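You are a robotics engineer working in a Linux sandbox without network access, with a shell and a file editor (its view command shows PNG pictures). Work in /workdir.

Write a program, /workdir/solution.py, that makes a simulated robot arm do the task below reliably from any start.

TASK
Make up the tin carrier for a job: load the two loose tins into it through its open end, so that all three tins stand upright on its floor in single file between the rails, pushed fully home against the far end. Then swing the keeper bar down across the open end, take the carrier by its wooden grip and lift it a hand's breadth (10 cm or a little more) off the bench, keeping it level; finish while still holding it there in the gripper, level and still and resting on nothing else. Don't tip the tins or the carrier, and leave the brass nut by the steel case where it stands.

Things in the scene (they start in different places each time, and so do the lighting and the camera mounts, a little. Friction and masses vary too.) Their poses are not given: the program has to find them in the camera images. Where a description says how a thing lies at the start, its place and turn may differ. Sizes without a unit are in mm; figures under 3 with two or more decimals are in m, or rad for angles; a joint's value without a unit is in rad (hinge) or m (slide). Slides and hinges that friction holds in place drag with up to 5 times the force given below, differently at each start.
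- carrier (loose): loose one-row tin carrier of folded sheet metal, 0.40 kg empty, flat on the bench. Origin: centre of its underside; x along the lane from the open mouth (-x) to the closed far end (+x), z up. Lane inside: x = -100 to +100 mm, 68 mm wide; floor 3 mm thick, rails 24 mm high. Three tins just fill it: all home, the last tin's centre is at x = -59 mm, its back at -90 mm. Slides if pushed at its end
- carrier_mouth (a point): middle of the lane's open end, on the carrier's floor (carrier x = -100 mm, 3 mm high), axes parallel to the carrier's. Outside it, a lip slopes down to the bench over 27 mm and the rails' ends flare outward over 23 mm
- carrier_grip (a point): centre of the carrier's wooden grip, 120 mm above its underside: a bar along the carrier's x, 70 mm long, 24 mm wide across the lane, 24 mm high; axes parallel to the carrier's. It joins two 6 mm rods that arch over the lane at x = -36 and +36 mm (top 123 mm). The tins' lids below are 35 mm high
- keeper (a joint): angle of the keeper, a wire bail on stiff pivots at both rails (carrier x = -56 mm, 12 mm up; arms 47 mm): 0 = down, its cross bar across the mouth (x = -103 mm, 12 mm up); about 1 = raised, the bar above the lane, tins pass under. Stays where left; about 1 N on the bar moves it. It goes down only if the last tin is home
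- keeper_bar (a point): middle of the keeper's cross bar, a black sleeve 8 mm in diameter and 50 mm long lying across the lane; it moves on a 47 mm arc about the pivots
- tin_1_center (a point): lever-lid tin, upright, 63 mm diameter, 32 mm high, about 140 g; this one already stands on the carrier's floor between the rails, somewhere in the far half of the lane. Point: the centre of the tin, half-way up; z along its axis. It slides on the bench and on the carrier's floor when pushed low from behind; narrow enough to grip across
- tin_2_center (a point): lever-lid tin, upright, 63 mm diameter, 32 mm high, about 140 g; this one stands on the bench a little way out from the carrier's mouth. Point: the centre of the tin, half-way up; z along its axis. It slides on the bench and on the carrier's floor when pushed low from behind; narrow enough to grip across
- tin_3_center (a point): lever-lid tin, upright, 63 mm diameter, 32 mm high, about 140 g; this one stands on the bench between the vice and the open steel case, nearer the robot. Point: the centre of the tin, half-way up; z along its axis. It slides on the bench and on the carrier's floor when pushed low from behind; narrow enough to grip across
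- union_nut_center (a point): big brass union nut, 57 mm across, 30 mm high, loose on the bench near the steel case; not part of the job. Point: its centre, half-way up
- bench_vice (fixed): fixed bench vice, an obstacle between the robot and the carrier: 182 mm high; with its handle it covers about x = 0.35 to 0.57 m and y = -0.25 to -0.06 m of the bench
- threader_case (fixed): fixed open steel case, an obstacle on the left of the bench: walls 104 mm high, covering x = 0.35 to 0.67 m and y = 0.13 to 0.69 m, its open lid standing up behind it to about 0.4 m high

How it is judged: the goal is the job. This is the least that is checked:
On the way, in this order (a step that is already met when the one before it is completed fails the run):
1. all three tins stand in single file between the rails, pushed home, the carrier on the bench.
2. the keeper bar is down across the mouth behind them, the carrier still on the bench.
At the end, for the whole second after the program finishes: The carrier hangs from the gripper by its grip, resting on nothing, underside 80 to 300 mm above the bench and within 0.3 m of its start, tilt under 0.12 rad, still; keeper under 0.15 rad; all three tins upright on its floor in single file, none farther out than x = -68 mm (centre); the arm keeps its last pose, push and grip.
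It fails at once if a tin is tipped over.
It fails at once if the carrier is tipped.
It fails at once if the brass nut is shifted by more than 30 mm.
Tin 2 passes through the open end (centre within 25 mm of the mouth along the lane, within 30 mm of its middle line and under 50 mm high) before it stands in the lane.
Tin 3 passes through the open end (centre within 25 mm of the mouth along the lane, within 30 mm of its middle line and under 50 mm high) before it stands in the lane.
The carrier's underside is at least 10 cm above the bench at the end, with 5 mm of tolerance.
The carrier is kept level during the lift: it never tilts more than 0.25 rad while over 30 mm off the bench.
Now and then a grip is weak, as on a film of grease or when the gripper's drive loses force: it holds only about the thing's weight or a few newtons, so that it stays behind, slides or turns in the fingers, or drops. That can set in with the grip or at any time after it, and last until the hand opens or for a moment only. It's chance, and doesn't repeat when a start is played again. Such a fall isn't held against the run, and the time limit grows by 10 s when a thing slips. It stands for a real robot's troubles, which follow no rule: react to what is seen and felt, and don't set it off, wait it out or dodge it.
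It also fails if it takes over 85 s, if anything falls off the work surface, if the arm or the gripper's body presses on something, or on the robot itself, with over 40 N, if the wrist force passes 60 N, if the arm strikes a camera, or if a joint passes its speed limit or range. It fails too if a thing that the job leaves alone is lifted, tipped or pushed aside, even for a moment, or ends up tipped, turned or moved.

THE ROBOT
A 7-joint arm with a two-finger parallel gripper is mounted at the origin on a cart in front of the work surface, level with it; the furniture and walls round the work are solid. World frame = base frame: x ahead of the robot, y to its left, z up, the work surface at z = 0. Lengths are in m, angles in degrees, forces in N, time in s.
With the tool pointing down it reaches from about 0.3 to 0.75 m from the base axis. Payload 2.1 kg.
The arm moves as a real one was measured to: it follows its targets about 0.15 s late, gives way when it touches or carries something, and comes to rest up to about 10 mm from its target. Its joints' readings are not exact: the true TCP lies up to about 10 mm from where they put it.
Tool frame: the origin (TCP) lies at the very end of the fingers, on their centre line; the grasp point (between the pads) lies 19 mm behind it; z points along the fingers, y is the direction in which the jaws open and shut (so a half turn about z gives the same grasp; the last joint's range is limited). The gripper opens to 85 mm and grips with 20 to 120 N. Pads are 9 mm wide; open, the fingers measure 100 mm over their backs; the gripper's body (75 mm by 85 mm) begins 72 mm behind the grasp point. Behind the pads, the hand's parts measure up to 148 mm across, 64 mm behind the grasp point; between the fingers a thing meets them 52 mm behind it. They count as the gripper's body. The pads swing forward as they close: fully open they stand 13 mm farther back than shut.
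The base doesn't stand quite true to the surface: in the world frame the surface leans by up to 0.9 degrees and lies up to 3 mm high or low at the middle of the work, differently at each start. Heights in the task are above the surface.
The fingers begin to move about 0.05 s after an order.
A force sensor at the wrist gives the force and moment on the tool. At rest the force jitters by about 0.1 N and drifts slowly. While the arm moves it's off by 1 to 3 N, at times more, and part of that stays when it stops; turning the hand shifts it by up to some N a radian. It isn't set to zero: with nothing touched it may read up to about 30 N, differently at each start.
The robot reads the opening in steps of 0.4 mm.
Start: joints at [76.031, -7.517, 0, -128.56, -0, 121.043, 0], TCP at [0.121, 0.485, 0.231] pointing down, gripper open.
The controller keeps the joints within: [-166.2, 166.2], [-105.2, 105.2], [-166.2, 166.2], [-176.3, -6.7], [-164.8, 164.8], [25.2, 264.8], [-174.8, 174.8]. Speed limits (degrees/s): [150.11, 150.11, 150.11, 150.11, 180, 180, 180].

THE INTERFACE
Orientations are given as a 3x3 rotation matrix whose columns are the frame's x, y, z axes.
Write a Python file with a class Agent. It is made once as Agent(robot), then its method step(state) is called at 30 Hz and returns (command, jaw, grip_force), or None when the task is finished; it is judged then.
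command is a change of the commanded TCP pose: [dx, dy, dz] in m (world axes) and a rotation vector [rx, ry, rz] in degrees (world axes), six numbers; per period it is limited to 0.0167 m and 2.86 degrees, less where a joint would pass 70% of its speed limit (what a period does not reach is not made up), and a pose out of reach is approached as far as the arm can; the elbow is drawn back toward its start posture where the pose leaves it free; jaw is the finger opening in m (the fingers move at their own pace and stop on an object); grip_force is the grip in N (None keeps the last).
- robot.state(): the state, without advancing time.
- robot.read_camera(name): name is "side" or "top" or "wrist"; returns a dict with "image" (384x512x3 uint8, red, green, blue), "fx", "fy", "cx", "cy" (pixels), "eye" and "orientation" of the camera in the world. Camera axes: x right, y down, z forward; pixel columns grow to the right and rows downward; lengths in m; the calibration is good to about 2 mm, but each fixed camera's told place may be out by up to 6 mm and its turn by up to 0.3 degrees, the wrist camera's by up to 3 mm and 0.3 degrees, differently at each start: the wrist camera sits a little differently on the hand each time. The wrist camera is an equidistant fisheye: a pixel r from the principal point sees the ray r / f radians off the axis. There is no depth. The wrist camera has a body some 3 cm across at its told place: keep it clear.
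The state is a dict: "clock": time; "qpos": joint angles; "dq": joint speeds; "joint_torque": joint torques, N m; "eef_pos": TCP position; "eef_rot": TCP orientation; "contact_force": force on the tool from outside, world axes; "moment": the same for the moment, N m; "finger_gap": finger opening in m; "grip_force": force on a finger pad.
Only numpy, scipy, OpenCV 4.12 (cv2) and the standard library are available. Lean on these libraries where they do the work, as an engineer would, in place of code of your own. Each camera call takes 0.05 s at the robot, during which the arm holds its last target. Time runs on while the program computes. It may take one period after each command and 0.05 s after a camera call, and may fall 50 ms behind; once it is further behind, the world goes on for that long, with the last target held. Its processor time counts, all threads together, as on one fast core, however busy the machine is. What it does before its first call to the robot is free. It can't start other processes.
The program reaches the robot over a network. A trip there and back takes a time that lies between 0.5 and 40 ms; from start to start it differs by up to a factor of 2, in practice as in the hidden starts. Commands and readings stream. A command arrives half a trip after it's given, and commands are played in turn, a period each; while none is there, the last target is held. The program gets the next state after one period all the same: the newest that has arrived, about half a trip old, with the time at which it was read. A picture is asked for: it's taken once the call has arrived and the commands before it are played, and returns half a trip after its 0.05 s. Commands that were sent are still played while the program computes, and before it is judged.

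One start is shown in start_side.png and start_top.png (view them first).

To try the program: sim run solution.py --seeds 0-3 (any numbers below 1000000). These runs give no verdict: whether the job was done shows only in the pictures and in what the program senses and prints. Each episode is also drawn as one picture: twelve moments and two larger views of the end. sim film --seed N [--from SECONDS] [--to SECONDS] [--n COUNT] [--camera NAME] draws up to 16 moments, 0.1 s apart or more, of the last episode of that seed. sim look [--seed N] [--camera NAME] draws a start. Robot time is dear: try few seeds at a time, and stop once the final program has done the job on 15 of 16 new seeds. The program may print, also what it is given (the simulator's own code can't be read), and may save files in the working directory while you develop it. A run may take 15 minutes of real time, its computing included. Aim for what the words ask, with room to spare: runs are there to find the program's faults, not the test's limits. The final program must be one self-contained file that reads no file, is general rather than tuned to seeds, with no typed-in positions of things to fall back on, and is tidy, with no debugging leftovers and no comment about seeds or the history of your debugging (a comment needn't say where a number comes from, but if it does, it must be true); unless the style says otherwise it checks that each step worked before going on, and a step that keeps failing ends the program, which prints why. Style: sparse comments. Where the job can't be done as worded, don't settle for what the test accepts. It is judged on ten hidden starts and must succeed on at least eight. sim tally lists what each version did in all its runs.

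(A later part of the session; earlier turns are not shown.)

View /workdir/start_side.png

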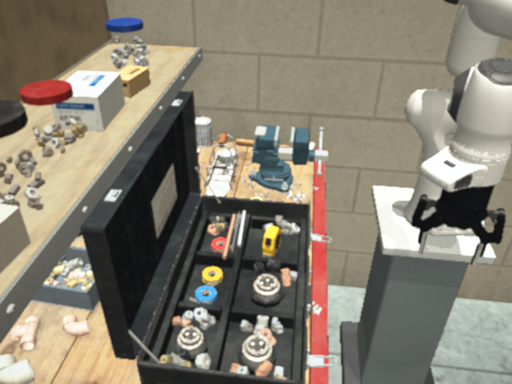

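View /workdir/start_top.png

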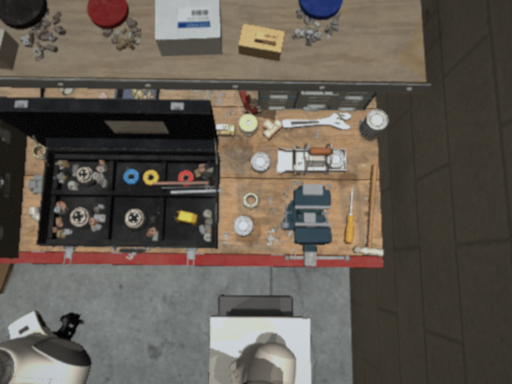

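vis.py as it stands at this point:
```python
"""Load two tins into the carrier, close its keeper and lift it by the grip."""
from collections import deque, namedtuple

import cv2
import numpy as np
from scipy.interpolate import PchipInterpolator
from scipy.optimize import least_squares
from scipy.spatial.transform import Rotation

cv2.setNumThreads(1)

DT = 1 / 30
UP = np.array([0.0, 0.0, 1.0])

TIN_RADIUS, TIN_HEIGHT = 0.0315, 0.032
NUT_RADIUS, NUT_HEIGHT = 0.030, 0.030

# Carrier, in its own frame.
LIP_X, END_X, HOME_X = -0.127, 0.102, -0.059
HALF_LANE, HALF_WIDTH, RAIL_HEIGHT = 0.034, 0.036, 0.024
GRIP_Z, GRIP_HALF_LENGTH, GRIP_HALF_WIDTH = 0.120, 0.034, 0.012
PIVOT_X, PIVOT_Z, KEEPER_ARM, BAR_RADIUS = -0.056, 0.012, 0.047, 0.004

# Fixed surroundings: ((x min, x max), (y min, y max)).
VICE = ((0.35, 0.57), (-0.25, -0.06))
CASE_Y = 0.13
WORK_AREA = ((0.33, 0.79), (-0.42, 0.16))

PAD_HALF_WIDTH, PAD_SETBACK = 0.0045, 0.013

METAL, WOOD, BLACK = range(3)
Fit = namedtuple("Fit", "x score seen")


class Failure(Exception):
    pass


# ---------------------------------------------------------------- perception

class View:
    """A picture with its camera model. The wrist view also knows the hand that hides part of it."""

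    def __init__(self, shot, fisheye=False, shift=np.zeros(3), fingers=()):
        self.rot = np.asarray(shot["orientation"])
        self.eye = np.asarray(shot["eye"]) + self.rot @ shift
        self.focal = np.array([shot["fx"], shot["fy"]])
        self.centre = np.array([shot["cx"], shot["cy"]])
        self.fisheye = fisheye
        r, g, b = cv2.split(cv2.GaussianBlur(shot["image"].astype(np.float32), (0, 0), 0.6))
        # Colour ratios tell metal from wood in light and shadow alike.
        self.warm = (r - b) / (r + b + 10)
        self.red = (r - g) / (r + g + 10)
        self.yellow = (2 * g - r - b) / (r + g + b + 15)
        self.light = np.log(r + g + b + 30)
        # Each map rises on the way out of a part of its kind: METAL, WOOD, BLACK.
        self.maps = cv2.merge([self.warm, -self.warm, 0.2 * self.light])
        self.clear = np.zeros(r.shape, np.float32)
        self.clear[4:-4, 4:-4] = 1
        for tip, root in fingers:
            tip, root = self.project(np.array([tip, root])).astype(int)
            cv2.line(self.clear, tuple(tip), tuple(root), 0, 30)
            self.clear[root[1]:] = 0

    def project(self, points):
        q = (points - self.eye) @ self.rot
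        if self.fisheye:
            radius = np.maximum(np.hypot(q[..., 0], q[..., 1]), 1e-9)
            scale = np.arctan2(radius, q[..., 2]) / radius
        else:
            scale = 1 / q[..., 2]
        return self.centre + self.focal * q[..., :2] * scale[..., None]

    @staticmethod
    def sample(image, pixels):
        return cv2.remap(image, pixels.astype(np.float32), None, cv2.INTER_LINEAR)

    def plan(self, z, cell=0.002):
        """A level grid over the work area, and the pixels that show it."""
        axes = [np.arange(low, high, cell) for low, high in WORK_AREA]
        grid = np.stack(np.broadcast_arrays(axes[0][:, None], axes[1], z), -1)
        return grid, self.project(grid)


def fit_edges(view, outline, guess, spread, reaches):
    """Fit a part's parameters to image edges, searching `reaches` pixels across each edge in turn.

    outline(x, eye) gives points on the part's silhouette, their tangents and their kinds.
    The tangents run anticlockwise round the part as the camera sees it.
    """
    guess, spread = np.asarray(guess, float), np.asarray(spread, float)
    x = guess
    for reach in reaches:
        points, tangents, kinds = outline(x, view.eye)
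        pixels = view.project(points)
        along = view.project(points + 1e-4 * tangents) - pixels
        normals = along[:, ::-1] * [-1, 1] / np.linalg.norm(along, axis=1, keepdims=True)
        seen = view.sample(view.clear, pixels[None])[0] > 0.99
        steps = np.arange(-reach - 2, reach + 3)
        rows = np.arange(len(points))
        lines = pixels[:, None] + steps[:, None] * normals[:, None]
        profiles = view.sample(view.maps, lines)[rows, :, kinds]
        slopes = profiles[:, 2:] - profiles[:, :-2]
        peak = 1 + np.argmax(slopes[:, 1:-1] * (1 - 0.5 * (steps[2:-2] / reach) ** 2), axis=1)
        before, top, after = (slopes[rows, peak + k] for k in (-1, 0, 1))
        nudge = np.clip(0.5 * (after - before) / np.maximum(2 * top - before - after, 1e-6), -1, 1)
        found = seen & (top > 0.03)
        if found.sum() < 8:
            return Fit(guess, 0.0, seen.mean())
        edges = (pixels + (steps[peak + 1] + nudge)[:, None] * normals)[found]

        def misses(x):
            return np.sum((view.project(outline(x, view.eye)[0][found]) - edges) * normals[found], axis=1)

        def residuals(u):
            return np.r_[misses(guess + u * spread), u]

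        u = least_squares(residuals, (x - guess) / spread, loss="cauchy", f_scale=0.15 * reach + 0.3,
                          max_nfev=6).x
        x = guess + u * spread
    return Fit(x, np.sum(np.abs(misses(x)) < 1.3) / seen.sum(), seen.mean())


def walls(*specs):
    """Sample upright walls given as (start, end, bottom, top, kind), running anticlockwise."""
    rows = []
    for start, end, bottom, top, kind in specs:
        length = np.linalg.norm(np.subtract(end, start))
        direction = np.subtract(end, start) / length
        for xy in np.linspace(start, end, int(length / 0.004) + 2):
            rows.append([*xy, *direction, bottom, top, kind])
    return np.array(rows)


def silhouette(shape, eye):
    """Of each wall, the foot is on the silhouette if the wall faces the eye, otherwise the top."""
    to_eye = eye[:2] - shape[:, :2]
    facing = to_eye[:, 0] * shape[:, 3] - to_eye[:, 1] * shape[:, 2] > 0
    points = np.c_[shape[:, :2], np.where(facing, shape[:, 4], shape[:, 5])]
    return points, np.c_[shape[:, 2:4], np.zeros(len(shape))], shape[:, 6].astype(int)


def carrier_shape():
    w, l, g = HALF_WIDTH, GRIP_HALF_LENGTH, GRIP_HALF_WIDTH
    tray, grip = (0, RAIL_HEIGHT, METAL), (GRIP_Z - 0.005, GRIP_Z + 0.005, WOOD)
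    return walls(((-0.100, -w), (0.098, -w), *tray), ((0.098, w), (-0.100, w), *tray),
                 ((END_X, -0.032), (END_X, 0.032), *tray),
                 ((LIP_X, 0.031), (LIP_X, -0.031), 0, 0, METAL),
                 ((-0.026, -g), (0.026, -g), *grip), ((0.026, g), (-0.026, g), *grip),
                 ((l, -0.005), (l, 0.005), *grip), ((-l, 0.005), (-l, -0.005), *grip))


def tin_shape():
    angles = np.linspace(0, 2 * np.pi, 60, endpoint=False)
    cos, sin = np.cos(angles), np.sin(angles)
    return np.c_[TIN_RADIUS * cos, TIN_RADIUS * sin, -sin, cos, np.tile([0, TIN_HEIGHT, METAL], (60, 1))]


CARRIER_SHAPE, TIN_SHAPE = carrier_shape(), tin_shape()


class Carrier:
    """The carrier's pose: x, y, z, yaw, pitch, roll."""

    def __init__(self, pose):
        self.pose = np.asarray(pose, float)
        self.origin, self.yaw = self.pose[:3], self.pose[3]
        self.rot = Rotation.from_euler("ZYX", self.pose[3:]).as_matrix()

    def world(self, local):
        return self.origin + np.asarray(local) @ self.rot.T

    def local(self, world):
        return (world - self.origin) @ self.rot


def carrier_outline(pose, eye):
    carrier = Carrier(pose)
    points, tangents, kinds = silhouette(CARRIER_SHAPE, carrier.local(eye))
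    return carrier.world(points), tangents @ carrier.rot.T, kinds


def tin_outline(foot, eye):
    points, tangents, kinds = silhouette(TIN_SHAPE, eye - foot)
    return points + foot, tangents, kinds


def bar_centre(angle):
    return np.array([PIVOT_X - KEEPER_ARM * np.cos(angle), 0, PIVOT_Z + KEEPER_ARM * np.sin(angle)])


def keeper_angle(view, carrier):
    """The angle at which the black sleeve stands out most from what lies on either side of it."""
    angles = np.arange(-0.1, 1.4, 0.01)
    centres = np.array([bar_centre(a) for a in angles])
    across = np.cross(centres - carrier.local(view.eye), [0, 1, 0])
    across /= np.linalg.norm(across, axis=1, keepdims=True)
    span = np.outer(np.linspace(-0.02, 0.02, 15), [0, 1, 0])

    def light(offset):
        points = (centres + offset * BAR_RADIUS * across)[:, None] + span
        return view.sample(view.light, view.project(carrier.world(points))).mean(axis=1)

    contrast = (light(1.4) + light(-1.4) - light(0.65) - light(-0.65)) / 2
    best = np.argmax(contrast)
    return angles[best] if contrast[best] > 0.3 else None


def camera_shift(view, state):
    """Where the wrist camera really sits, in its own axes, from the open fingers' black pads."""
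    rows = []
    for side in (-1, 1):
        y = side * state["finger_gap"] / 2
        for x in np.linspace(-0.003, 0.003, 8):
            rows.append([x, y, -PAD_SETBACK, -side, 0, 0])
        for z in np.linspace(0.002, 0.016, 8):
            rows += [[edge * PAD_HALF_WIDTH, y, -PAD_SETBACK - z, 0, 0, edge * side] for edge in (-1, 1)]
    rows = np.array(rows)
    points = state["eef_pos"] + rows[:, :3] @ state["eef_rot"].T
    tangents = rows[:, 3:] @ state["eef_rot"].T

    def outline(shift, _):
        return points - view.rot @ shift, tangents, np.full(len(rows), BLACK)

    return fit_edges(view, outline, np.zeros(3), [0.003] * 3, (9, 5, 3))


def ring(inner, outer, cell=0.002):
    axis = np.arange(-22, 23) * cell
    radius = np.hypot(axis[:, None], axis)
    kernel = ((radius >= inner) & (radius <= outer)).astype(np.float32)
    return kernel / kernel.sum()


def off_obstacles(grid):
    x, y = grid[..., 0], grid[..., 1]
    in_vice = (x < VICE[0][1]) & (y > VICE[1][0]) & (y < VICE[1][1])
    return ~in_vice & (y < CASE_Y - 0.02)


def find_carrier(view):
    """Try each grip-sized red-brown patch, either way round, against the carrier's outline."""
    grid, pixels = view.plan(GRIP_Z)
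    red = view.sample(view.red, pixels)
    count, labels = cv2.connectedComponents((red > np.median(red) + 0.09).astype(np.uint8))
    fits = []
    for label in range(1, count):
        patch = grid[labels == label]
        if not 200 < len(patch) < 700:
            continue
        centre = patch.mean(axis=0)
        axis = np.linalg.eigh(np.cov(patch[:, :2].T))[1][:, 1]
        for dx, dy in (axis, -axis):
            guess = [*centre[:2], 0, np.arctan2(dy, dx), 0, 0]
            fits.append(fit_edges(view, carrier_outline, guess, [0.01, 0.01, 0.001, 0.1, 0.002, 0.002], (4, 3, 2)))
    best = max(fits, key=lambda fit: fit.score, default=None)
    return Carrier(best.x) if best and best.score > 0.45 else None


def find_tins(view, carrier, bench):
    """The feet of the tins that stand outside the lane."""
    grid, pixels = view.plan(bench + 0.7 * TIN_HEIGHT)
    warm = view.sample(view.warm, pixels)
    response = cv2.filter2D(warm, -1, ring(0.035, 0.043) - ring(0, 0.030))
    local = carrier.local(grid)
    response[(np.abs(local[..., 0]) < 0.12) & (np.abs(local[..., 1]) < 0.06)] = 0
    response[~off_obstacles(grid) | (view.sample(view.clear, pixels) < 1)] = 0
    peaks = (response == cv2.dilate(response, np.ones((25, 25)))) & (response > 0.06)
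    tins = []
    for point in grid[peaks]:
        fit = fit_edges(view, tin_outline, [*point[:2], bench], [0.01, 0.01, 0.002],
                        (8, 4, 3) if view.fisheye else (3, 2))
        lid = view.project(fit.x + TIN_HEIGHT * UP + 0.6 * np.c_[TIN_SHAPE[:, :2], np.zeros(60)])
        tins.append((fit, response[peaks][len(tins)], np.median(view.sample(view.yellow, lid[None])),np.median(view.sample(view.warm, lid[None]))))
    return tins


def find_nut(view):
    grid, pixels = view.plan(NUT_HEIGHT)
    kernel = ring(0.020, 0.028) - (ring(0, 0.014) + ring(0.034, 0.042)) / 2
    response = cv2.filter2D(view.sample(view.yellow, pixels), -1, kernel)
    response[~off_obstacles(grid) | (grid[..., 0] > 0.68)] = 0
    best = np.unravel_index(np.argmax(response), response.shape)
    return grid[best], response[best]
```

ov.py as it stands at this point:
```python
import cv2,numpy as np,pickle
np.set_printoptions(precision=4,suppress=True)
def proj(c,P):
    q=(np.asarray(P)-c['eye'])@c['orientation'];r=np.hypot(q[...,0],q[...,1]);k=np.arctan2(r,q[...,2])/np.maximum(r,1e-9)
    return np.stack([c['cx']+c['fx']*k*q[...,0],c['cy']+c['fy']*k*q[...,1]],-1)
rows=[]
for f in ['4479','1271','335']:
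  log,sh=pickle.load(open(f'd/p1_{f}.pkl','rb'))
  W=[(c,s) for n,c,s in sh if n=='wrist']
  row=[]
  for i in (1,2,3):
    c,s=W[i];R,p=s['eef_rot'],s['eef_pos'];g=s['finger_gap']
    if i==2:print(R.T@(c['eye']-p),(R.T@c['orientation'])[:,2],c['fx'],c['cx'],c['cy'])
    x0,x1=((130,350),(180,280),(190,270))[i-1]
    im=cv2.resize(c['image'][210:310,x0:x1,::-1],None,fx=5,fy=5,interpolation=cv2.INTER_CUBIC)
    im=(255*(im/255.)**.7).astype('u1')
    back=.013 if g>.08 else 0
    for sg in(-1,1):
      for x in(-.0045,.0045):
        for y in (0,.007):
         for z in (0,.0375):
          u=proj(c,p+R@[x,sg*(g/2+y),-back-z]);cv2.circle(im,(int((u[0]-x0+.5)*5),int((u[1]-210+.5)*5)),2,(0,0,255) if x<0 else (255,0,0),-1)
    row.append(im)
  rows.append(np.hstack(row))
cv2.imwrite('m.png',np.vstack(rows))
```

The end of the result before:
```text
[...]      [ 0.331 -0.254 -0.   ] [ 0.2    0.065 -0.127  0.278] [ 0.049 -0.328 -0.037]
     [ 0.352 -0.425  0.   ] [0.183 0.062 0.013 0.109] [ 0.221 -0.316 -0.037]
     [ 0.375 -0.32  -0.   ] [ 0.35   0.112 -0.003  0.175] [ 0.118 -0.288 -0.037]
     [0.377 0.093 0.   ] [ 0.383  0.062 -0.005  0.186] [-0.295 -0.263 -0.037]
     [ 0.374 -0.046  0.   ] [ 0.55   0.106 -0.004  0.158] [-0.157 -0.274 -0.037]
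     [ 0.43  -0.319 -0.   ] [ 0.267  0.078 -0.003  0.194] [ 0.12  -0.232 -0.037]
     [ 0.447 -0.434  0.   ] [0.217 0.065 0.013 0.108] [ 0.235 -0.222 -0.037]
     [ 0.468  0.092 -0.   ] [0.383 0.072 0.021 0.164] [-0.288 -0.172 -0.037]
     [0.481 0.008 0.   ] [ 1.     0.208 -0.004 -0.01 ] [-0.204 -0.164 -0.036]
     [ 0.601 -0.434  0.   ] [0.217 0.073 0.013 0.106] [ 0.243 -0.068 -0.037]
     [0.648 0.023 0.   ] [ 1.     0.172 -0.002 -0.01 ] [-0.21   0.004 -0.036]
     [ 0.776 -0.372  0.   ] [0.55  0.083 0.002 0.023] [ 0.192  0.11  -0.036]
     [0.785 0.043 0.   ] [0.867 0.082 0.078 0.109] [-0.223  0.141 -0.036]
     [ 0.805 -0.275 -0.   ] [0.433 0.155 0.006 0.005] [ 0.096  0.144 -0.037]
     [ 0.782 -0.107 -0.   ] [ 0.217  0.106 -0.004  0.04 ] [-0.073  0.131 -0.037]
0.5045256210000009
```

```bash
cd /workdir; python3 - <<'E'
s=open('vis.py').read()
old=s[s.index("        def residuals(u):"):s.index("        x = guess + u * spread\n    return")]
new='''        for _ in range(2):
            miss = misses(x)
            weights = 0.5 / np.hypot(1, miss / max(0.7, 1.5 * np.median(np.abs(miss))))
            u = least_squares(lambda u: np.r_[weights * misses(guess + u * spread), u],
                              (x - guess) / spread, max_nfev=2).x
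    '''
s=s.replace(old,new)
s=s.replace("WORK_AREA = ((0.33, 0.79), (-0.42, 0.16))","WORK_AREA = ((0.34, 0.79), (-0.42, 0.16))")
s=s.replace("return ~in_vice & (y < CASE_Y - 0.02)","return ~in_vice & (y < CASE_Y - 0.02) & (y > VICE[1][0]) & (x > 0.385) & (x < 0.745)")
open('vis.py','w').write(s)
E
cat > t2.py <<'E'
from vis import *
import pickle,time
np.set_printoptions(precision=4,suppress=True,linewidth=200)
def fingers(s):
    return [tuple(s['eef_pos']+s['eef_rot']@[0,sd*(s['finger_gap']/2+.004),z] for z in (0,-.035)) for sd in(-1,1)]
def draw(c,v,pts,k=2):
    im=cv2.resize(c['image'][...,::-1],None,fx=k,fy=k,interpolation=cv2.INTER_CUBIC)
    for u in v.project(pts): cv2.circle(im,tuple(((u+.5)*k).astype(int)),1,(0,255,0),-1)
    return im
if __name__=='__main__':
  rows=[]
  for f in ['4479','1271','335']:
    log,sh=pickle.load(open(f'd/p1_{f}.pkl','rb'))
    car=find_carrier(View(sh[0][1]));print('top',car.pose)
    W=[(c,s) for n,c,s in sh if n=='wrist']
    for c,s in W[:2]: cs=camera_shift(View(c,True),s);print(cs)
    row=[]
    for i in (1,2,3,4,5):
        c,s=W[i];t=time.process_time();v=View(c,True,cs.x,fingers(s))
        ft=fit_edges(v,carrier_outline,car.pose,[.01,.01,.008,.03,.01,.01],(16,8,4,3));k=Carrier(ft.x)
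        a=keeper_angle(v,k);print(ft,a,time.process_time()-t)
        pts=carrier_outline(ft.x,v.eye)[0]
        if a: pts=np.r_[pts,k.world(bar_centre(a)+np.outer(np.linspace(-.025,.025,9),[0,1,0]))]
        if i in (2,3,5): row.append(draw(c,v,pts,3)[:800,350:1000] if i==5 else draw(c,v,pts,3)[:800,300:950])
    rows.append(np.hstack(row))
  cv2.imwrite('m.png',np.vstack(rows[:2]))
E
python3 t2.py
```

View /workdir/m.png

```text
top [ 0.6774 -0.2311  0.0002 -1.6747  0.     -0.0002]
Fit(x=array([-0.0015, -0.0005,  0.0014]), score=np.float64(0.8541666666666666), seen=np.float64(1.0))
Fit(x=array([-0.0016, -0.0011,  0.0025]), score=np.float64(1.0), seen=np.float64(1.0))
Fit(x=array([ 0.6763, -0.2342,  0.015 , -1.6772,  0.0018, -0.001 ]), score=np.float64(0.6428571428571429), seen=np.float64(0.32)) 0.9499999999999994 0.04930967799999997
Fit(x=array([ 0.6757, -0.2342,  0.0157, -1.672 ,  0.0016, -0.0008]), score=np.float64(0.6666666666666666), seen=np.float64(0.30857142857142855)) 0.9299999999999996 0.06966832299999992
Fit(x=array([ 0.675 , -0.2358,  0.0111, -1.6754,  0.0012, -0.0031]), score=np.float64(0.47474747474747475), seen=np.float64(0.5657142857142857)) 0.9599999999999994 0.06805507199999994
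Fit(x=array([ 0.6752, -0.2386,  0.0197, -1.678 , -0.0095,  0.0031]), score=np.float64(0.6744186046511628), seen=np.float64(0.7371428571428571)) 0.9799999999999994 0.06736575999999994
Fit(x=array([ 0.6759, -0.2384,  0.0198, -1.6813, -0.0021,  0.0004]), score=np.float64(0.609271523178808), seen=np.float64(0.8628571428571429)) 1.1699999999999993 0.05794700900000005
top [ 0.6624 -0.2163  0.0002 -1.4435  0.     -0.0002]
Fit(x=array([ 0.0015, -0.0005,  0.002 ]), score=np.float64(0.75), seen=np.float64(1.0))
Fit(x=array([ 0.0015, -0.0009,  0.0019]), score=np.float64(0.9791666666666666), seen=np.float64(1.0))
Fit(x=array([ 0.6695, -0.2298,  0.0156, -1.4447,  0.0018,  0.0002]), score=np.float64(0.6909090909090909), seen=np.float64(0.3142857142857143)) 1.0899999999999994 0.06281643599999986
Fit(x=array([ 0.6695, -0.2299,  0.0128, -1.4482,  0.0013, -0.0001]), score=np.float64(0.7037037037037037), seen=np.float64(0.30857142857142855)) 1.0799999999999994 0.0625259090000001
Fit(x=array([ 0.6685, -0.2317,  0.009 , -1.4499, -0.0057, -0.0051]), score=np.float64(0.4807692307692308), seen=np.float64(0.5942857142857143)) 1.1099999999999992 0.05562954799999975
Fit(x=array([ 0.6688, -0.2346,  0.0162, -1.449 , -0.0069,  0.0039]), score=np.float64(0.6397058823529411), seen=np.float64(0.7771428571428571)) 1.0999999999999992 0.060180289999999914
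Fit(x=array([ 0.6676, -0.2334,  0.0194, -1.4534, -0.0054,  0.0022]), score=np.float64(0.6870748299319728), seen=np.float64(0.84)) 1.3299999999999992 0.06541982400000013
top [ 0.6637 -0.2053  0.0002 -1.6563 -0.     -0.0002]
Fit(x=array([-0.001 , -0.001 ,  0.0015]), score=np.float64(0.8958333333333334), seen=np.float64(1.0))
Fit(x=array([-0.0011, -0.0014,  0.0017]), score=np.float64(1.0), seen=np.float64(1.0))
Fit(x=array([ 0.6594, -0.2105,  0.0154, -1.662 ,  0.0014,  0.0008]), score=np.float64(0.7121212121212122), seen=np.float64(0.37714285714285717)) 1.0099999999999993 0.06376668799999985
Fit(x=array([ 0.6603, -0.2107,  0.012 , -1.659 ,  0.0011,  0.0003]), score=np.float64(0.6875), seen=np.float64(0.3657142857142857)) 0.9999999999999994 0.06573660299999995
Fit(x=array([ 0.6606, -0.2126,  0.0126, -1.6599, -0.0109, -0.0024]), score=np.float64(0.6403508771929824), seen=np.float64(0.6514285714285715)) 1.0699999999999994 0.06732800400000016
Fit(x=array([ 0.6598, -0.2147,  0.015 , -1.6663, -0.0137, -0.0012]), score=np.float64(0.5906040268456376), seen=np.float64(0.8514285714285714)) 1.0499999999999994 0.0669600250000002
Fit(x=array([ 0.6609, -0.2149,  0.0188, -1.6649, -0.0048, -0.0018]), score=np.float64(0.6015625), seen=np.float64(0.7314285714285714)) 1.3399999999999992 0.04692453999999957
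```

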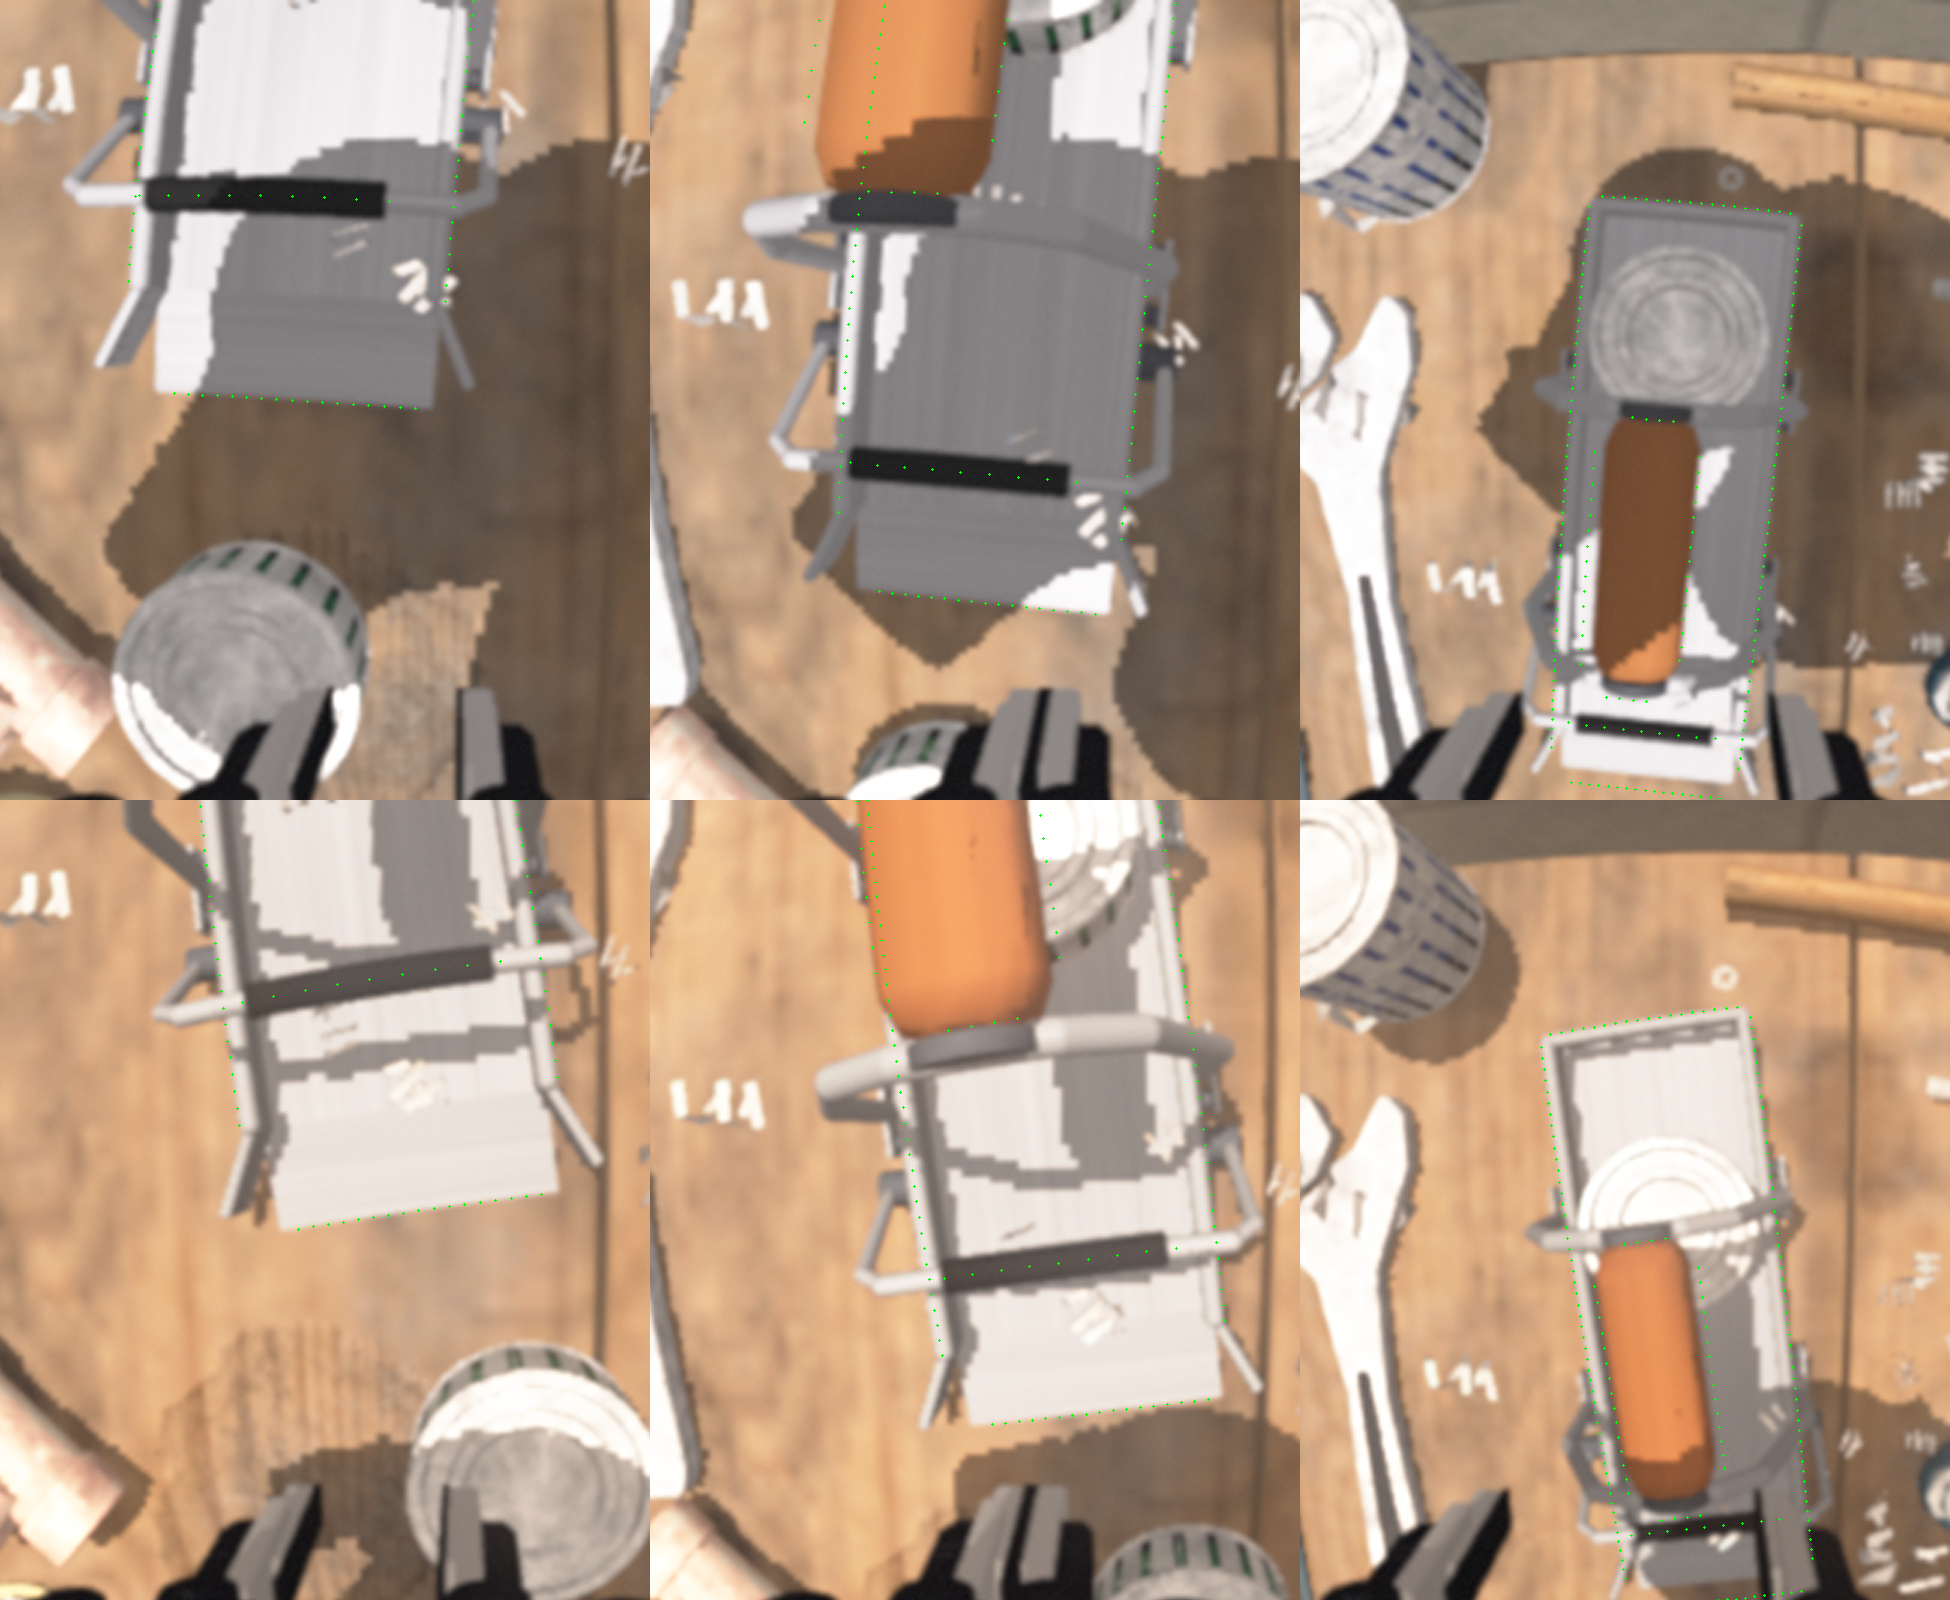

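```bash
cd /workdir; cat > t3.py <<'E'
import vis
from vis import *
from t2 import fingers
import pickle
np.set_printoptions(precision=4,suppress=True,linewidth=200)
base=carrier_shape()
def shape(d):
    s=base.copy();w,e,l,gl,gw,gz=d
    tray=s[:,6]==METAL; side=np.abs(s[:,2])>.5
    s[tray&side,1]=np.sign(s[tray&side,1])*w
    s[tray&~side&(s[:,0]>0),0]=e; s[tray&~side&(s[:,0]<0),0]=l
    s[~tray&side,1]=np.sign(s[~tray&side,1])*gw
    s[~tray&~side,0]=np.sign(s[~tray&~side,0])*gl
    s[~tray,4]=.12-gz;s[~tray,5]=.12+gz
    return s
for f in ['4479','1271','335']:
    log,sh=pickle.load(open(f'd/p1_{f}.pkl','rb'))
    car=find_carrier(View(sh[0][1]))
    W=[(c,s) for n,c,s in sh if n=='wrist']
    cs=camera_shift(View(W[1][0],True),W[1][1]).x
    V=[View(c,True,cs,fingers(s)) for c,s in W]
    d=np.array([.0385,.104,-.127,.032,.012,.003])
    vis.CARRIER_SHAPE=shape(d)
    pose=fit_edges(V[4],carrier_outline,car.pose,[.01,.01,.008,.03,.01,.01],(16,8,4,3)).x
    x=np.r_[pose,d]
    for reach in (8,5,3,3):
        obs=[]
        for v in V:
            vis.CARRIER_SHAPE=shape(x[6:]);P,T,K=carrier_outline(x[:6],v.eye)
            px=v.project(P);al=v.project(P+1e-4*T)-px;n=al[:,::-1]*[-1,1]/np.linalg.norm(al,axis=1,keepdims=True)
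            st=np.arange(-reach,reach+.01,.1);a=lambda o:v.sample(v.maps,px[:,None]+(st+o)[:,None]*n[:,None])[np.arange(len(P)),:,K]
            g=a(1)-a(-1);g=cv2.GaussianBlur(g,(21,1),4);ok=(g.max(1)>.03)&(v.sample(v.clear,px[None])[0]>.99)
            obs.append((ok,px+st[g.argmax(1)][:,None]*n,n))
        def res(x):
            vis.CARRIER_SHAPE=shape(x[6:])
            return np.concatenate([((v.project(carrier_outline(x[:6],v.eye)[0])-e)*n).sum(1)[ok] for v,(ok,e,n) in zip(V,obs)])
        r=least_squares(res,x,loss='cauchy',f_scale=.6,x_scale=.001);x=r.x
    print(x,np.median(np.abs(r.fun)),[keeper_angle(v,Carrier(x[:6])) for v in V])
    for v in V[:2]: print([(a[0].x,a[0].score) for a in find_tins(v,Carrier(x[:6]),x[2]) if a[0].score>.7])
E
python3 t3.py
```

```text
[ 0.6769 -0.2376  0.0074 -1.6777  0.0001  0.0128  0.038   0.105  -0.1298  0.0333  0.0109  0.0065] 0.297518438631882 [np.float64(0.9399999999999996), np.float64(0.9199999999999996), np.float64(0.8899999999999996), np.float64(0.8999999999999996), np.float64(0.9699999999999994), np.float64(1.0199999999999994)]
[(array([0.5747, 0.0321, 0.0084]), np.float64(1.0)), (array([ 0.7061, -0.041 ,  0.0082]), np.float64(1.0))]
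[(array([0.5746, 0.0322, 0.0075]), np.float64(1.0)), (array([ 0.704 , -0.0401,  0.0081]), np.float64(1.0))]
[ 0.669  -0.2358  0.0102 -1.4618 -0.0334 -0.008   0.0373  0.1014 -0.1321  0.0335  0.011   0.0058] 0.40593885092828497 [np.float64(1.0699999999999994), np.float64(1.0499999999999994), np.float64(1.0199999999999994), np.float64(1.0299999999999994), np.float64(1.0899999999999994), np.float64(1.1699999999999993)]
[(array([0.5095, 0.0402, 0.0098]), np.float64(1.0)), (array([ 0.6251, -0.0378,  0.0099]), np.float64(1.0))]
[(array([0.512 , 0.0391, 0.0095]), np.float64(1.0)), (array([ 0.6267, -0.0382,  0.0086]), np.float64(1.0))]
[ 0.6609 -0.2134  0.005  -1.6631 -0.0104  0.0059  0.0377  0.105  -0.13    0.0333  0.011   0.0054] 0.396633385474758 [np.float64(1.0299999999999994), np.float64(0.9999999999999994), np.float64(0.9599999999999994), np.float64(0.9899999999999994), np.float64(1.0399999999999994), np.float64(1.1799999999999993)]
[(array([0.5173, 0.0496, 0.0055]), np.float64(1.0)), (array([ 0.6778, -0.0064,  0.0056]), np.float64(1.0))]
[(array([0.5186, 0.0499, 0.0048]), np.float64(0.9459459459459459)), (array([ 0.6778, -0.0052,  0.0059]), np.float64(1.0))]
```

```bash
cd /workdir; sed -i 's/^LIP_X, END_X, HOME_X = .*/LIP_X, END_X, HOME_X = -0.129, 0.105, -0.059/; s/0.034, 0.036, 0.024/0.034, 0.038, 0.024/; s/0.120, 0.034, 0.012/0.120, 0.033, 0.011/; s/GRIP_Z - 0.005, GRIP_Z + 0.005/GRIP_Z - 0.006, GRIP_Z + 0.006/' vis.py
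cat > t4.py <<'E'
from t2 import *
rows=[]
for f in ['1271','335']:
    log,sh=pickle.load(open(f'd/p1_{f}.pkl','rb'))
    car=find_carrier(View(sh[0][1]))
    W=[(c,s) for n,c,s in sh if n=='wrist']
    cs=camera_shift(View(W[1][0],True),W[1][1])
    row=[]
    for i in (1,2,3,4,5):
        c,s=W[i];v=View(c,True,cs.x,fingers(s))
        ft=fit_edges(v,carrier_outline,car.pose,[.01,.01,.008,.03,.01,.01],(20,8,4,3));k=Carrier(ft.x)
        a=keeper_angle(v,k);print(ft,a)
        pts=carrier_outline(ft.x,v.eye)[0]
        ex=[[-.1,y,.003] for y in np.linspace(-.03,.03,9)]+[[x,y,.12] for x in(-.036,.036) for y in(-.02,-.01,0,.01,.02)]+[[-.056,y,.012] for y in(-.046,-.043,.043,.046)]+[[-.123,y,.024] for y in np.r_[-.05:-.04:.002,.04:.05:.002]]
        pts=np.r_[pts,k.world(np.array(ex))]
        if a: pts=np.r_[pts,k.world(bar_centre(a)+np.outer(np.linspace(-.025,.025,9),[0,1,0]))]
        if i in (2,3,5): row.append(draw(c,v,pts,4)[130:1030,600:1250] if i==5 else draw(c,v,pts,4)[:900,550:1200])
    rows.append(np.hstack(row))
cv2.imwrite('m.png',np.vstack(rows[:2]))
E
python3 t4.py
```

View /workdir/m.png

```text
Fit(x=array([ 0.6701, -0.2323,  0.0047, -1.4471,  0.0007, -0.0001]), score=np.float64(0.7017543859649122), seen=np.float64(0.32571428571428573)) 1.0999999999999992
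Fit(x=array([ 0.6703, -0.2312,  0.0024, -1.4482,  0.0002, -0.0002]), score=np.float64(0.7090909090909091), seen=np.float64(0.3142857142857143)) 1.0999999999999992
Fit(x=array([ 0.6699, -0.2319,  0.0036, -1.448 , -0.0075, -0.0053]), score=np.float64(0.6285714285714286), seen=np.float64(0.6)) 1.0899999999999994
Fit(x=array([ 0.6693, -0.2341,  0.0041, -1.4502, -0.0054, -0.0082]), score=np.float64(0.7681159420289855), seen=np.float64(0.7885714285714286)) 1.0799999999999994
Fit(x=array([ 0.6683, -0.2325,  0.006 , -1.4527, -0.0026, -0.0113]), score=np.float64(0.8053691275167785), seen=np.float64(0.8514285714285714)) 1.1899999999999993
Fit(x=array([ 0.6608, -0.2123,  0.0026, -1.6623,  0.0005,  0.0002]), score=np.float64(0.7014925373134329), seen=np.float64(0.38285714285714284)) 1.0099999999999993
Fit(x=array([ 0.6615, -0.211 ,  0.0014, -1.6593,  0.0004,  0.0001]), score=np.float64(0.696969696969697), seen=np.float64(0.37714285714285717)) 1.0099999999999993
Fit(x=array([ 0.6616, -0.2109,  0.0021, -1.6605, -0.0102,  0.0059]), score=np.float64(0.7647058823529411), seen=np.float64(0.68)) 1.0399999999999994
Fit(x=array([ 0.6606, -0.2142,  0.003 , -1.6647, -0.0022,  0.0043]), score=np.float64(0.7697368421052632), seen=np.float64(0.8685714285714285)) 0.9999999999999994
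Fit(x=array([ 0.661 , -0.2132,  0.004 , -1.6631, -0.0035,  0.0038]), score=np.float64(0.7941176470588235), seen=np.float64(0.7771428571428571)) 1.1699999999999993
```

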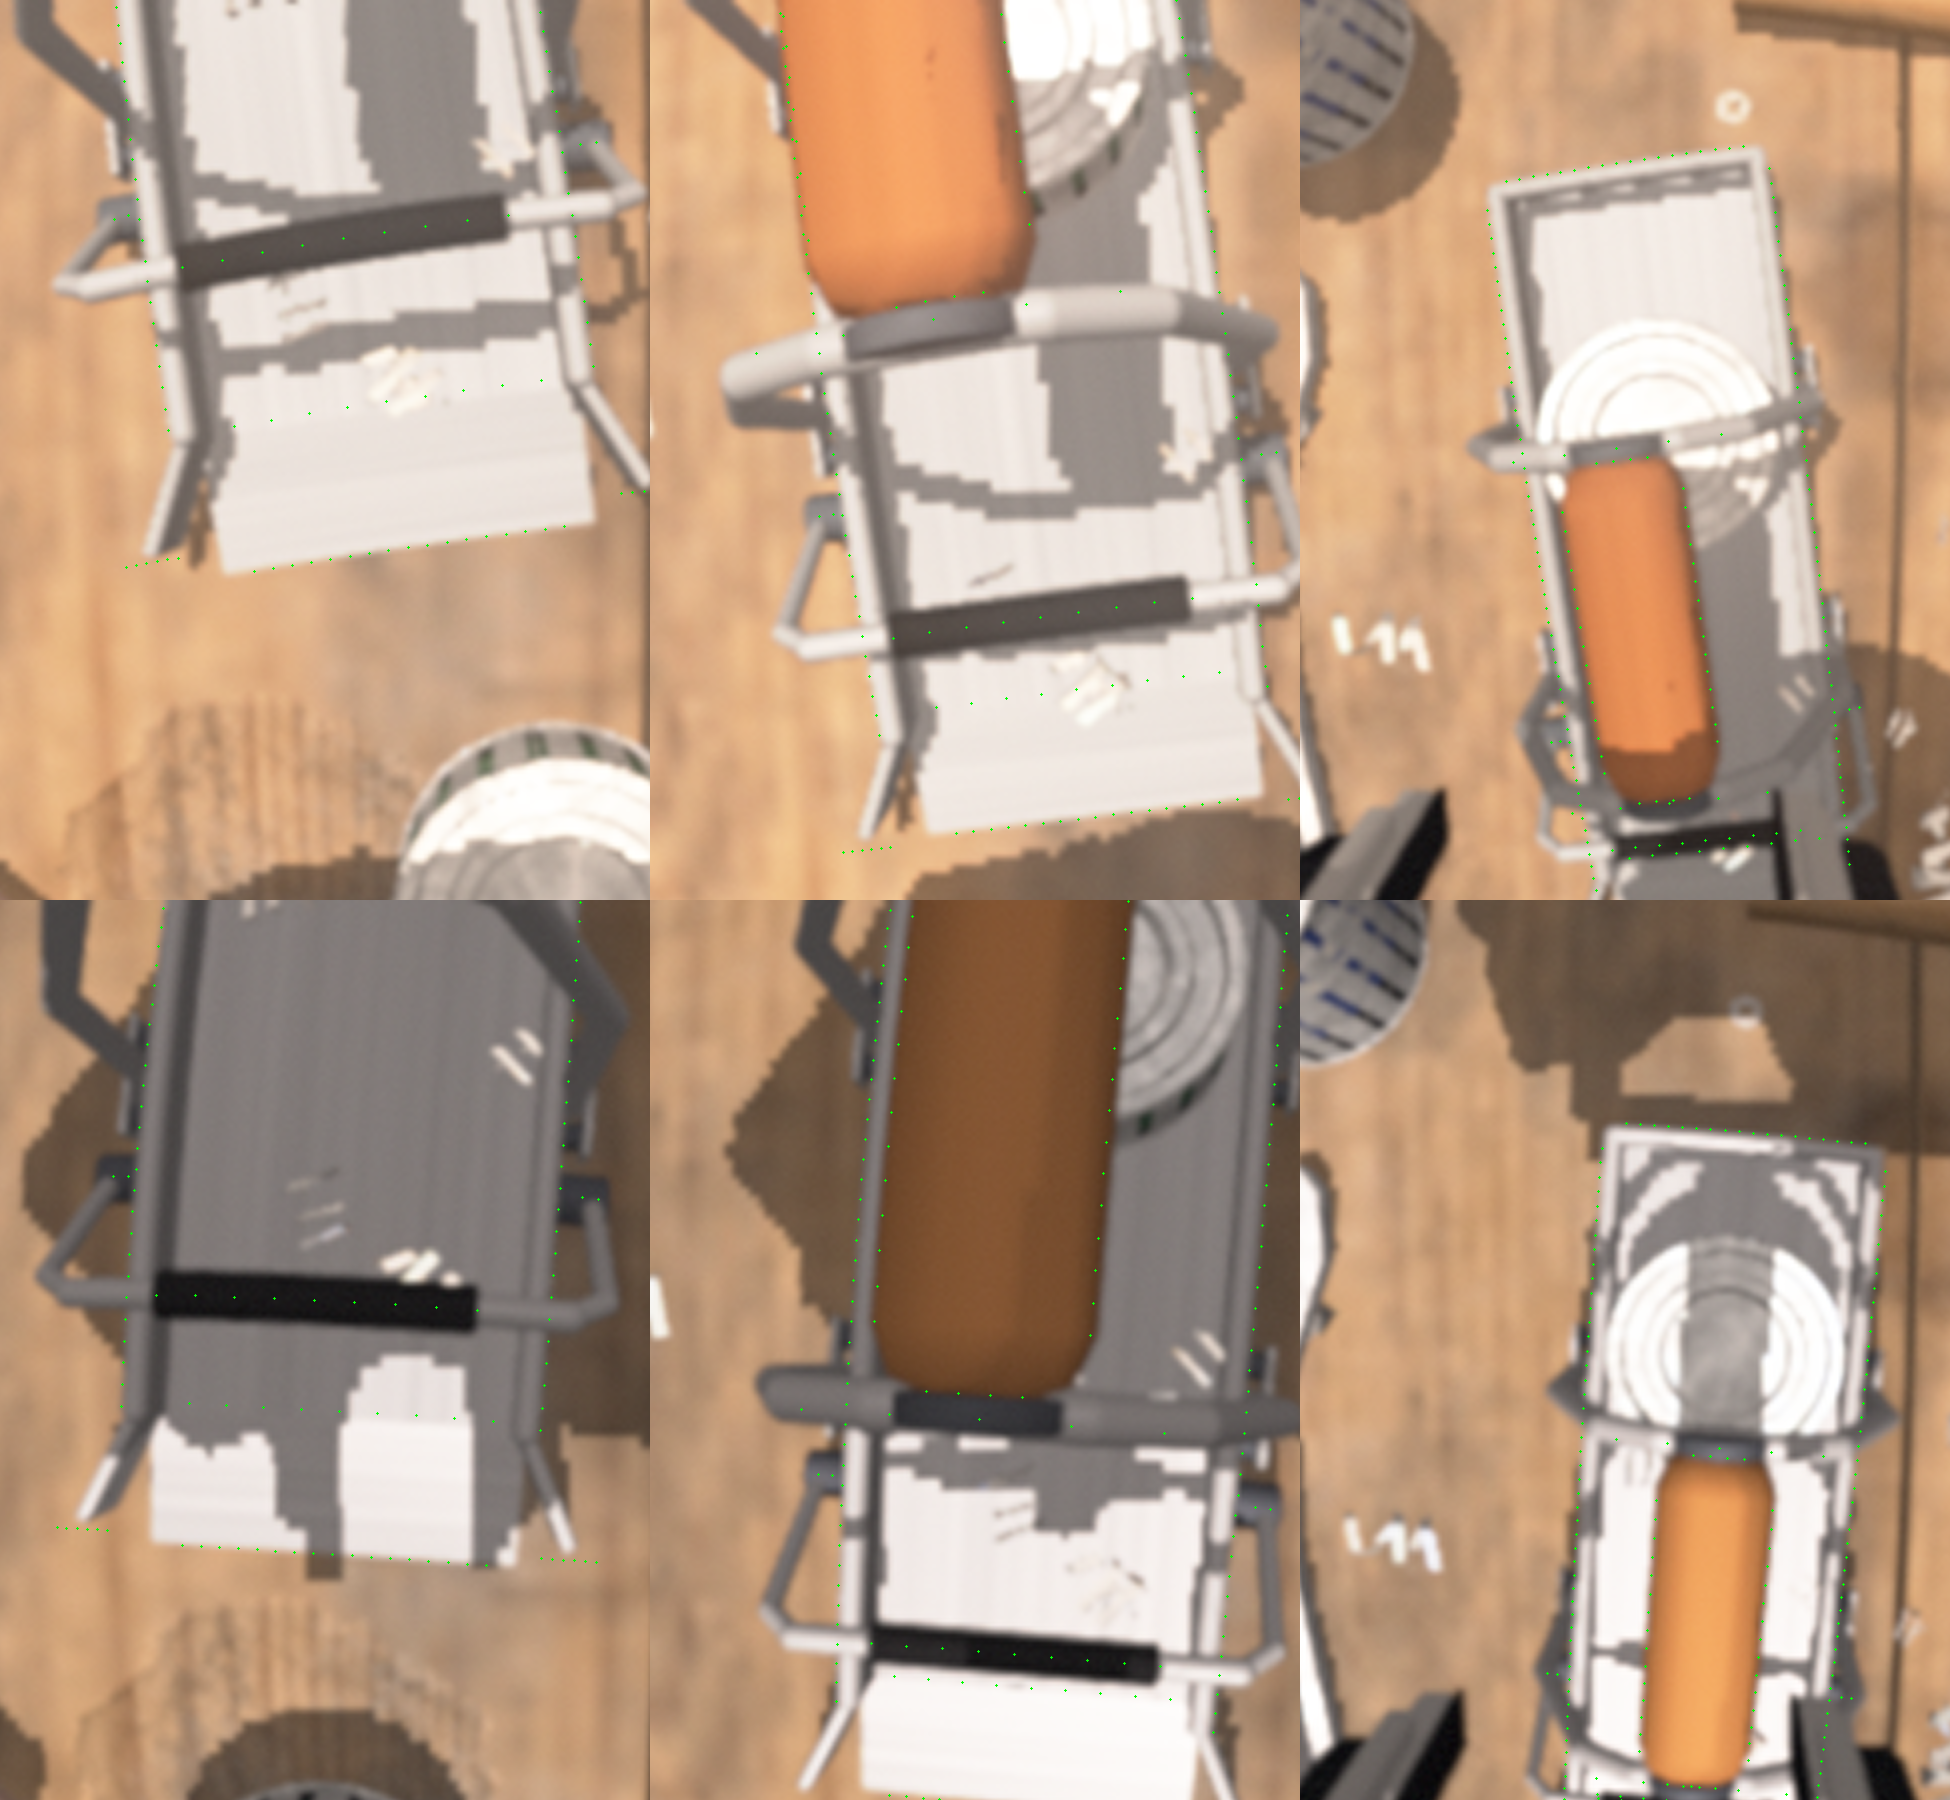

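```bash
cd /workdir; python3 - <<'E'
s=open('vis.py').read()
s=s.replace("0.034, 0.038, 0.024","0.034, 0.0377, 0.024")
old=s[s.index("def find_carrier"):s.index("def find_tins")]
new='''def find_carrier(view):
    """Try the reddest grip-sized patch, either way round, against the carrier's outline."""
    grid, pixels = view.plan(GRIP_Z)
    red = view.sample(view.red, pixels)
    response = cv2.filter2D(red, -1, ring(0, 0.010) - ring(0.018, 0.036)) * between_obstacles(grid)
    peak = np.unravel_index(np.argmax(response), response.shape)
    _, labels = cv2.connectedComponents((red > red[peak] - 0.4 * response[peak]).astype(np.uint8))
    patch = grid[labels == labels[peak], :2]
    axis = np.linalg.eigh(np.cov(patch.T))[1][:, 1]
    fits = [fit_edges(view, carrier_outline, [*patch.mean(axis=0), 0, np.arctan2(dy, dx), 0, 0],
                      [0.01, 0.01, 0.001, 0.1, 0.002, 0.002], (4, 2)) for dx, dy in (axis, -axis)]
    best = max(fits, key=lambda fit: fit.score)
    print([f.score for f in fits],len(patch),response[peak])
    return Carrier(best.x) if best.score > 0.5 else None


'''
s=s.replace(old,new)
old=s[s.index("def off_obstacles"):s.index("def find_carrier")]
new='''def between_obstacles(grid):
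    """Where a loose thing can be: on the bench within reach, and not in the vice or the case."""
    x, y = grid[..., 0], grid[..., 1]
    return (x > 0.385) & (x < 0.745) & (y < CASE_Y - 0.015) & ((x > VICE[0][1]) | (y > VICE[1][1]))


'''
s=s.replace(old,new).replace("off_obstacles","between_obstacles")
open('vis.py','w').write(s)
E
cat > t1.py <<'E'
from vis import *
import pickle,glob,os,time
np.set_printoptions(precision=3,suppress=True,linewidth=200)
for f in sorted(glob.glob('d/top_*'),key=os.path.getmtime):
    t=time.process_time()
    v=View(pickle.load(open(f,'rb')));c=find_carrier(v)
    if c is None: print('none');continue
    print('  ',c.pose[:4],*find_nut(v),'|',*[np.r_[a[0].x[:2],a[0].score,a[1]] for a in find_tins(v,c,0) if a[0].score>.45])
print(time.process_time()-t)
E
python3 t1.py
```

```text
[np.float64(0.6), np.float64(0.8057142857142857)] 341 0.11097458
   [ 0.654 -0.203  0.    -1.525] [0.458 0.078 0.03 ] 0.039042436 | [ 0.515 -0.01   1.     0.15 ] [ 0.63  -0.012  1.     0.139]
[np.float64(0.6114285714285714), np.float64(0.8057142857142857)] 334 0.123428345
   [ 0.643 -0.214  0.    -1.655] [0.448 0.078 0.03 ] 0.031650018 | [ 0.396 -0.044  0.467  0.075] [0.538 0.032 1.    0.19 ] [ 0.655 -0.028  1.     0.177]
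[np.float64(0.5942857142857143), np.float64(0.7885714285714286)] 356 0.12576276
   [ 0.644 -0.157 -0.    -1.611] [0.51  0.088 0.03 ] 0.037850987 | [0.432 0.055 1.    0.252] [0.661 0.059 1.    0.186]
[np.float64(0.5828571428571429), np.float64(0.7828571428571428)] 341 0.0997427
   [ 0.667 -0.218  0.    -1.58 ] [ 0.434 -0.008  0.03 ] 0.02180858 | [0.464 0.075 1.    0.19 ] [ 0.652 -0.024  1.     0.149]
[np.float64(0.6114285714285714), np.float64(0.8)] 328 0.13010983
   [ 0.686 -0.191  0.    -1.486] [0.402 0.02  0.03 ] 0.03328407 | [ 0.384 -0.023  0.517  0.08 ] [0.494 0.059 1.    0.203] [0.659 0.024 1.    0.154]
[np.float64(0.5771428571428572), np.float64(0.7771428571428571)] 339 0.12846646
   [ 0.679 -0.199  0.    -1.616] [0.52  0.102 0.03 ] 0.03362754 | [ 0.378 -0.044  0.467  0.073] [0.531 0.004 0.9   0.178] [ 0.681 -0.01   1.     0.178]
[np.float64(0.6171428571428571), np.float64(0.8171428571428572)] 361 0.1326531
   [ 0.652 -0.211  0.    -1.485] [0.416 0.084 0.03 ] 0.044379998 | [ 0.401 -0.047  0.483  0.087] [0.474 0.    1.    0.24 ] [0.627 0.002 1.    0.22 ]
[np.float64(0.5942857142857143), np.float64(0.8)] 361 0.1280764
   [ 0.684 -0.229 -0.    -1.635] [ 0.396 -0.01   0.03 ] 0.040793244 | [0.471 0.034 1.    0.163] [ 0.704 -0.028  1.     0.138]
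[np.float64(0.5828571428571429), np.float64(0.7828571428571428)] 327 0.11745768
   [ 0.646 -0.196  0.    -1.657] [0.518 0.066 0.03 ] 0.030059462 | [0.435 0.035 1.    0.165] [ 0.66  -0.013  1.     0.127]
[np.float64(0.6057142857142858), np.float64(0.8171428571428572)] 336 0.13062803
   [ 0.637 -0.227  0.    -1.625] [0.466 0.106 0.03 ] 0.03073276 | [ 0.531 -0.006  1.     0.174] [ 0.653 -0.043  1.     0.152]
[np.float64(0.5542857142857143), np.float64(0.7485714285714286)] 322 0.121760935
   [ 0.64  -0.233  0.    -1.606] [0.474 0.098 0.03 ] 0.039315827 | [ 0.38  -0.041  0.483  0.073] [0.507 0.011 1.    0.146] [ 0.655 -0.049  1.     0.125]
[np.float64(0.5942857142857143), np.float64(0.8)] 336 0.11767216
   [ 0.654 -0.2    0.    -1.457] [0.434 0.072 0.03 ] 0.041436505 | [0.521 0.085 1.    0.152] [ 0.628 -0.     1.     0.139]
[np.float64(0.6457142857142857), np.float64(0.8514285714285714)] 307 0.11532859
   [ 0.646 -0.179 -0.    -1.667] [0.444 0.098 0.03 ] 0.026381103 | [0.464 0.016 1.    0.195] [0.672 0.021 1.    0.156]
[np.float64(0.5828571428571429), np.float64(0.7942857142857143)] 328 0.13397129
   [ 0.649 -0.207  0.    -1.585] [0.482 0.092 0.03 ] 0.038687192 | [0.49  0.012 1.    0.192] [0.655 0.01  1.    0.16 ]
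[np.float64(0.5657142857142857), np.float64(0.7485714285714286)] 308 0.10617771
   [ 0.655 -0.217 -0.    -1.582] [0.494 0.102 0.03 ] 0.0533521 | [ 0.396 -0.042  0.483  0.069] [0.498 0.033 1.    0.196] [ 0.638 -0.026  1.     0.17 ]
[np.float64(0.6171428571428571), np.float64(0.8285714285714286)] 369 0.121505626
   [ 0.653 -0.196  0.    -1.649] [0.456 0.082 0.03 ] 0.037023798 | [ 0.378 -0.029  0.483  0.065] [0.518 0.018 1.    0.136] [0.653 0.005 1.    0.125]
[np.float64(0.6171428571428571), np.float64(0.8171428571428572)] 365 0.12784252
   [ 0.672 -0.189  0.    -1.653] [ 0.516 -0.018  0.03 ] 0.04242291 | [ 0.382 -0.024  0.467  0.079] [0.44  0.036 1.    0.209] [0.696 0.016 1.    0.149]
[np.float64(0.6), np.float64(0.7942857142857143)] 328 0.12553398
   [ 0.655 -0.213  0.    -1.539] [0.558 0.076 0.03 ] 0.028899685 | [0.435 0.036 1.    0.157] [ 0.642 -0.018  1.     0.117]
[np.float64(0.6457142857142857), np.float64(0.84)] 336 0.124100536
   [ 0.686 -0.203  0.    -1.647] [0.458 0.064 0.03 ] 0.04196282 | [0.572 0.022 1.    0.164] [ 0.699 -0.018  1.     0.157]
[np.float64(0.5657142857142857), np.float64(0.7657142857142857)] 336 0.14100437
   [ 0.664 -0.193  0.    -1.515] [0.46  0.092 0.03 ] 0.036821023 | [ 0.401 -0.048  0.467  0.074] [0.481 0.008 1.    0.208] [0.648 0.023 1.    0.172]
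0.17186183799999988
```

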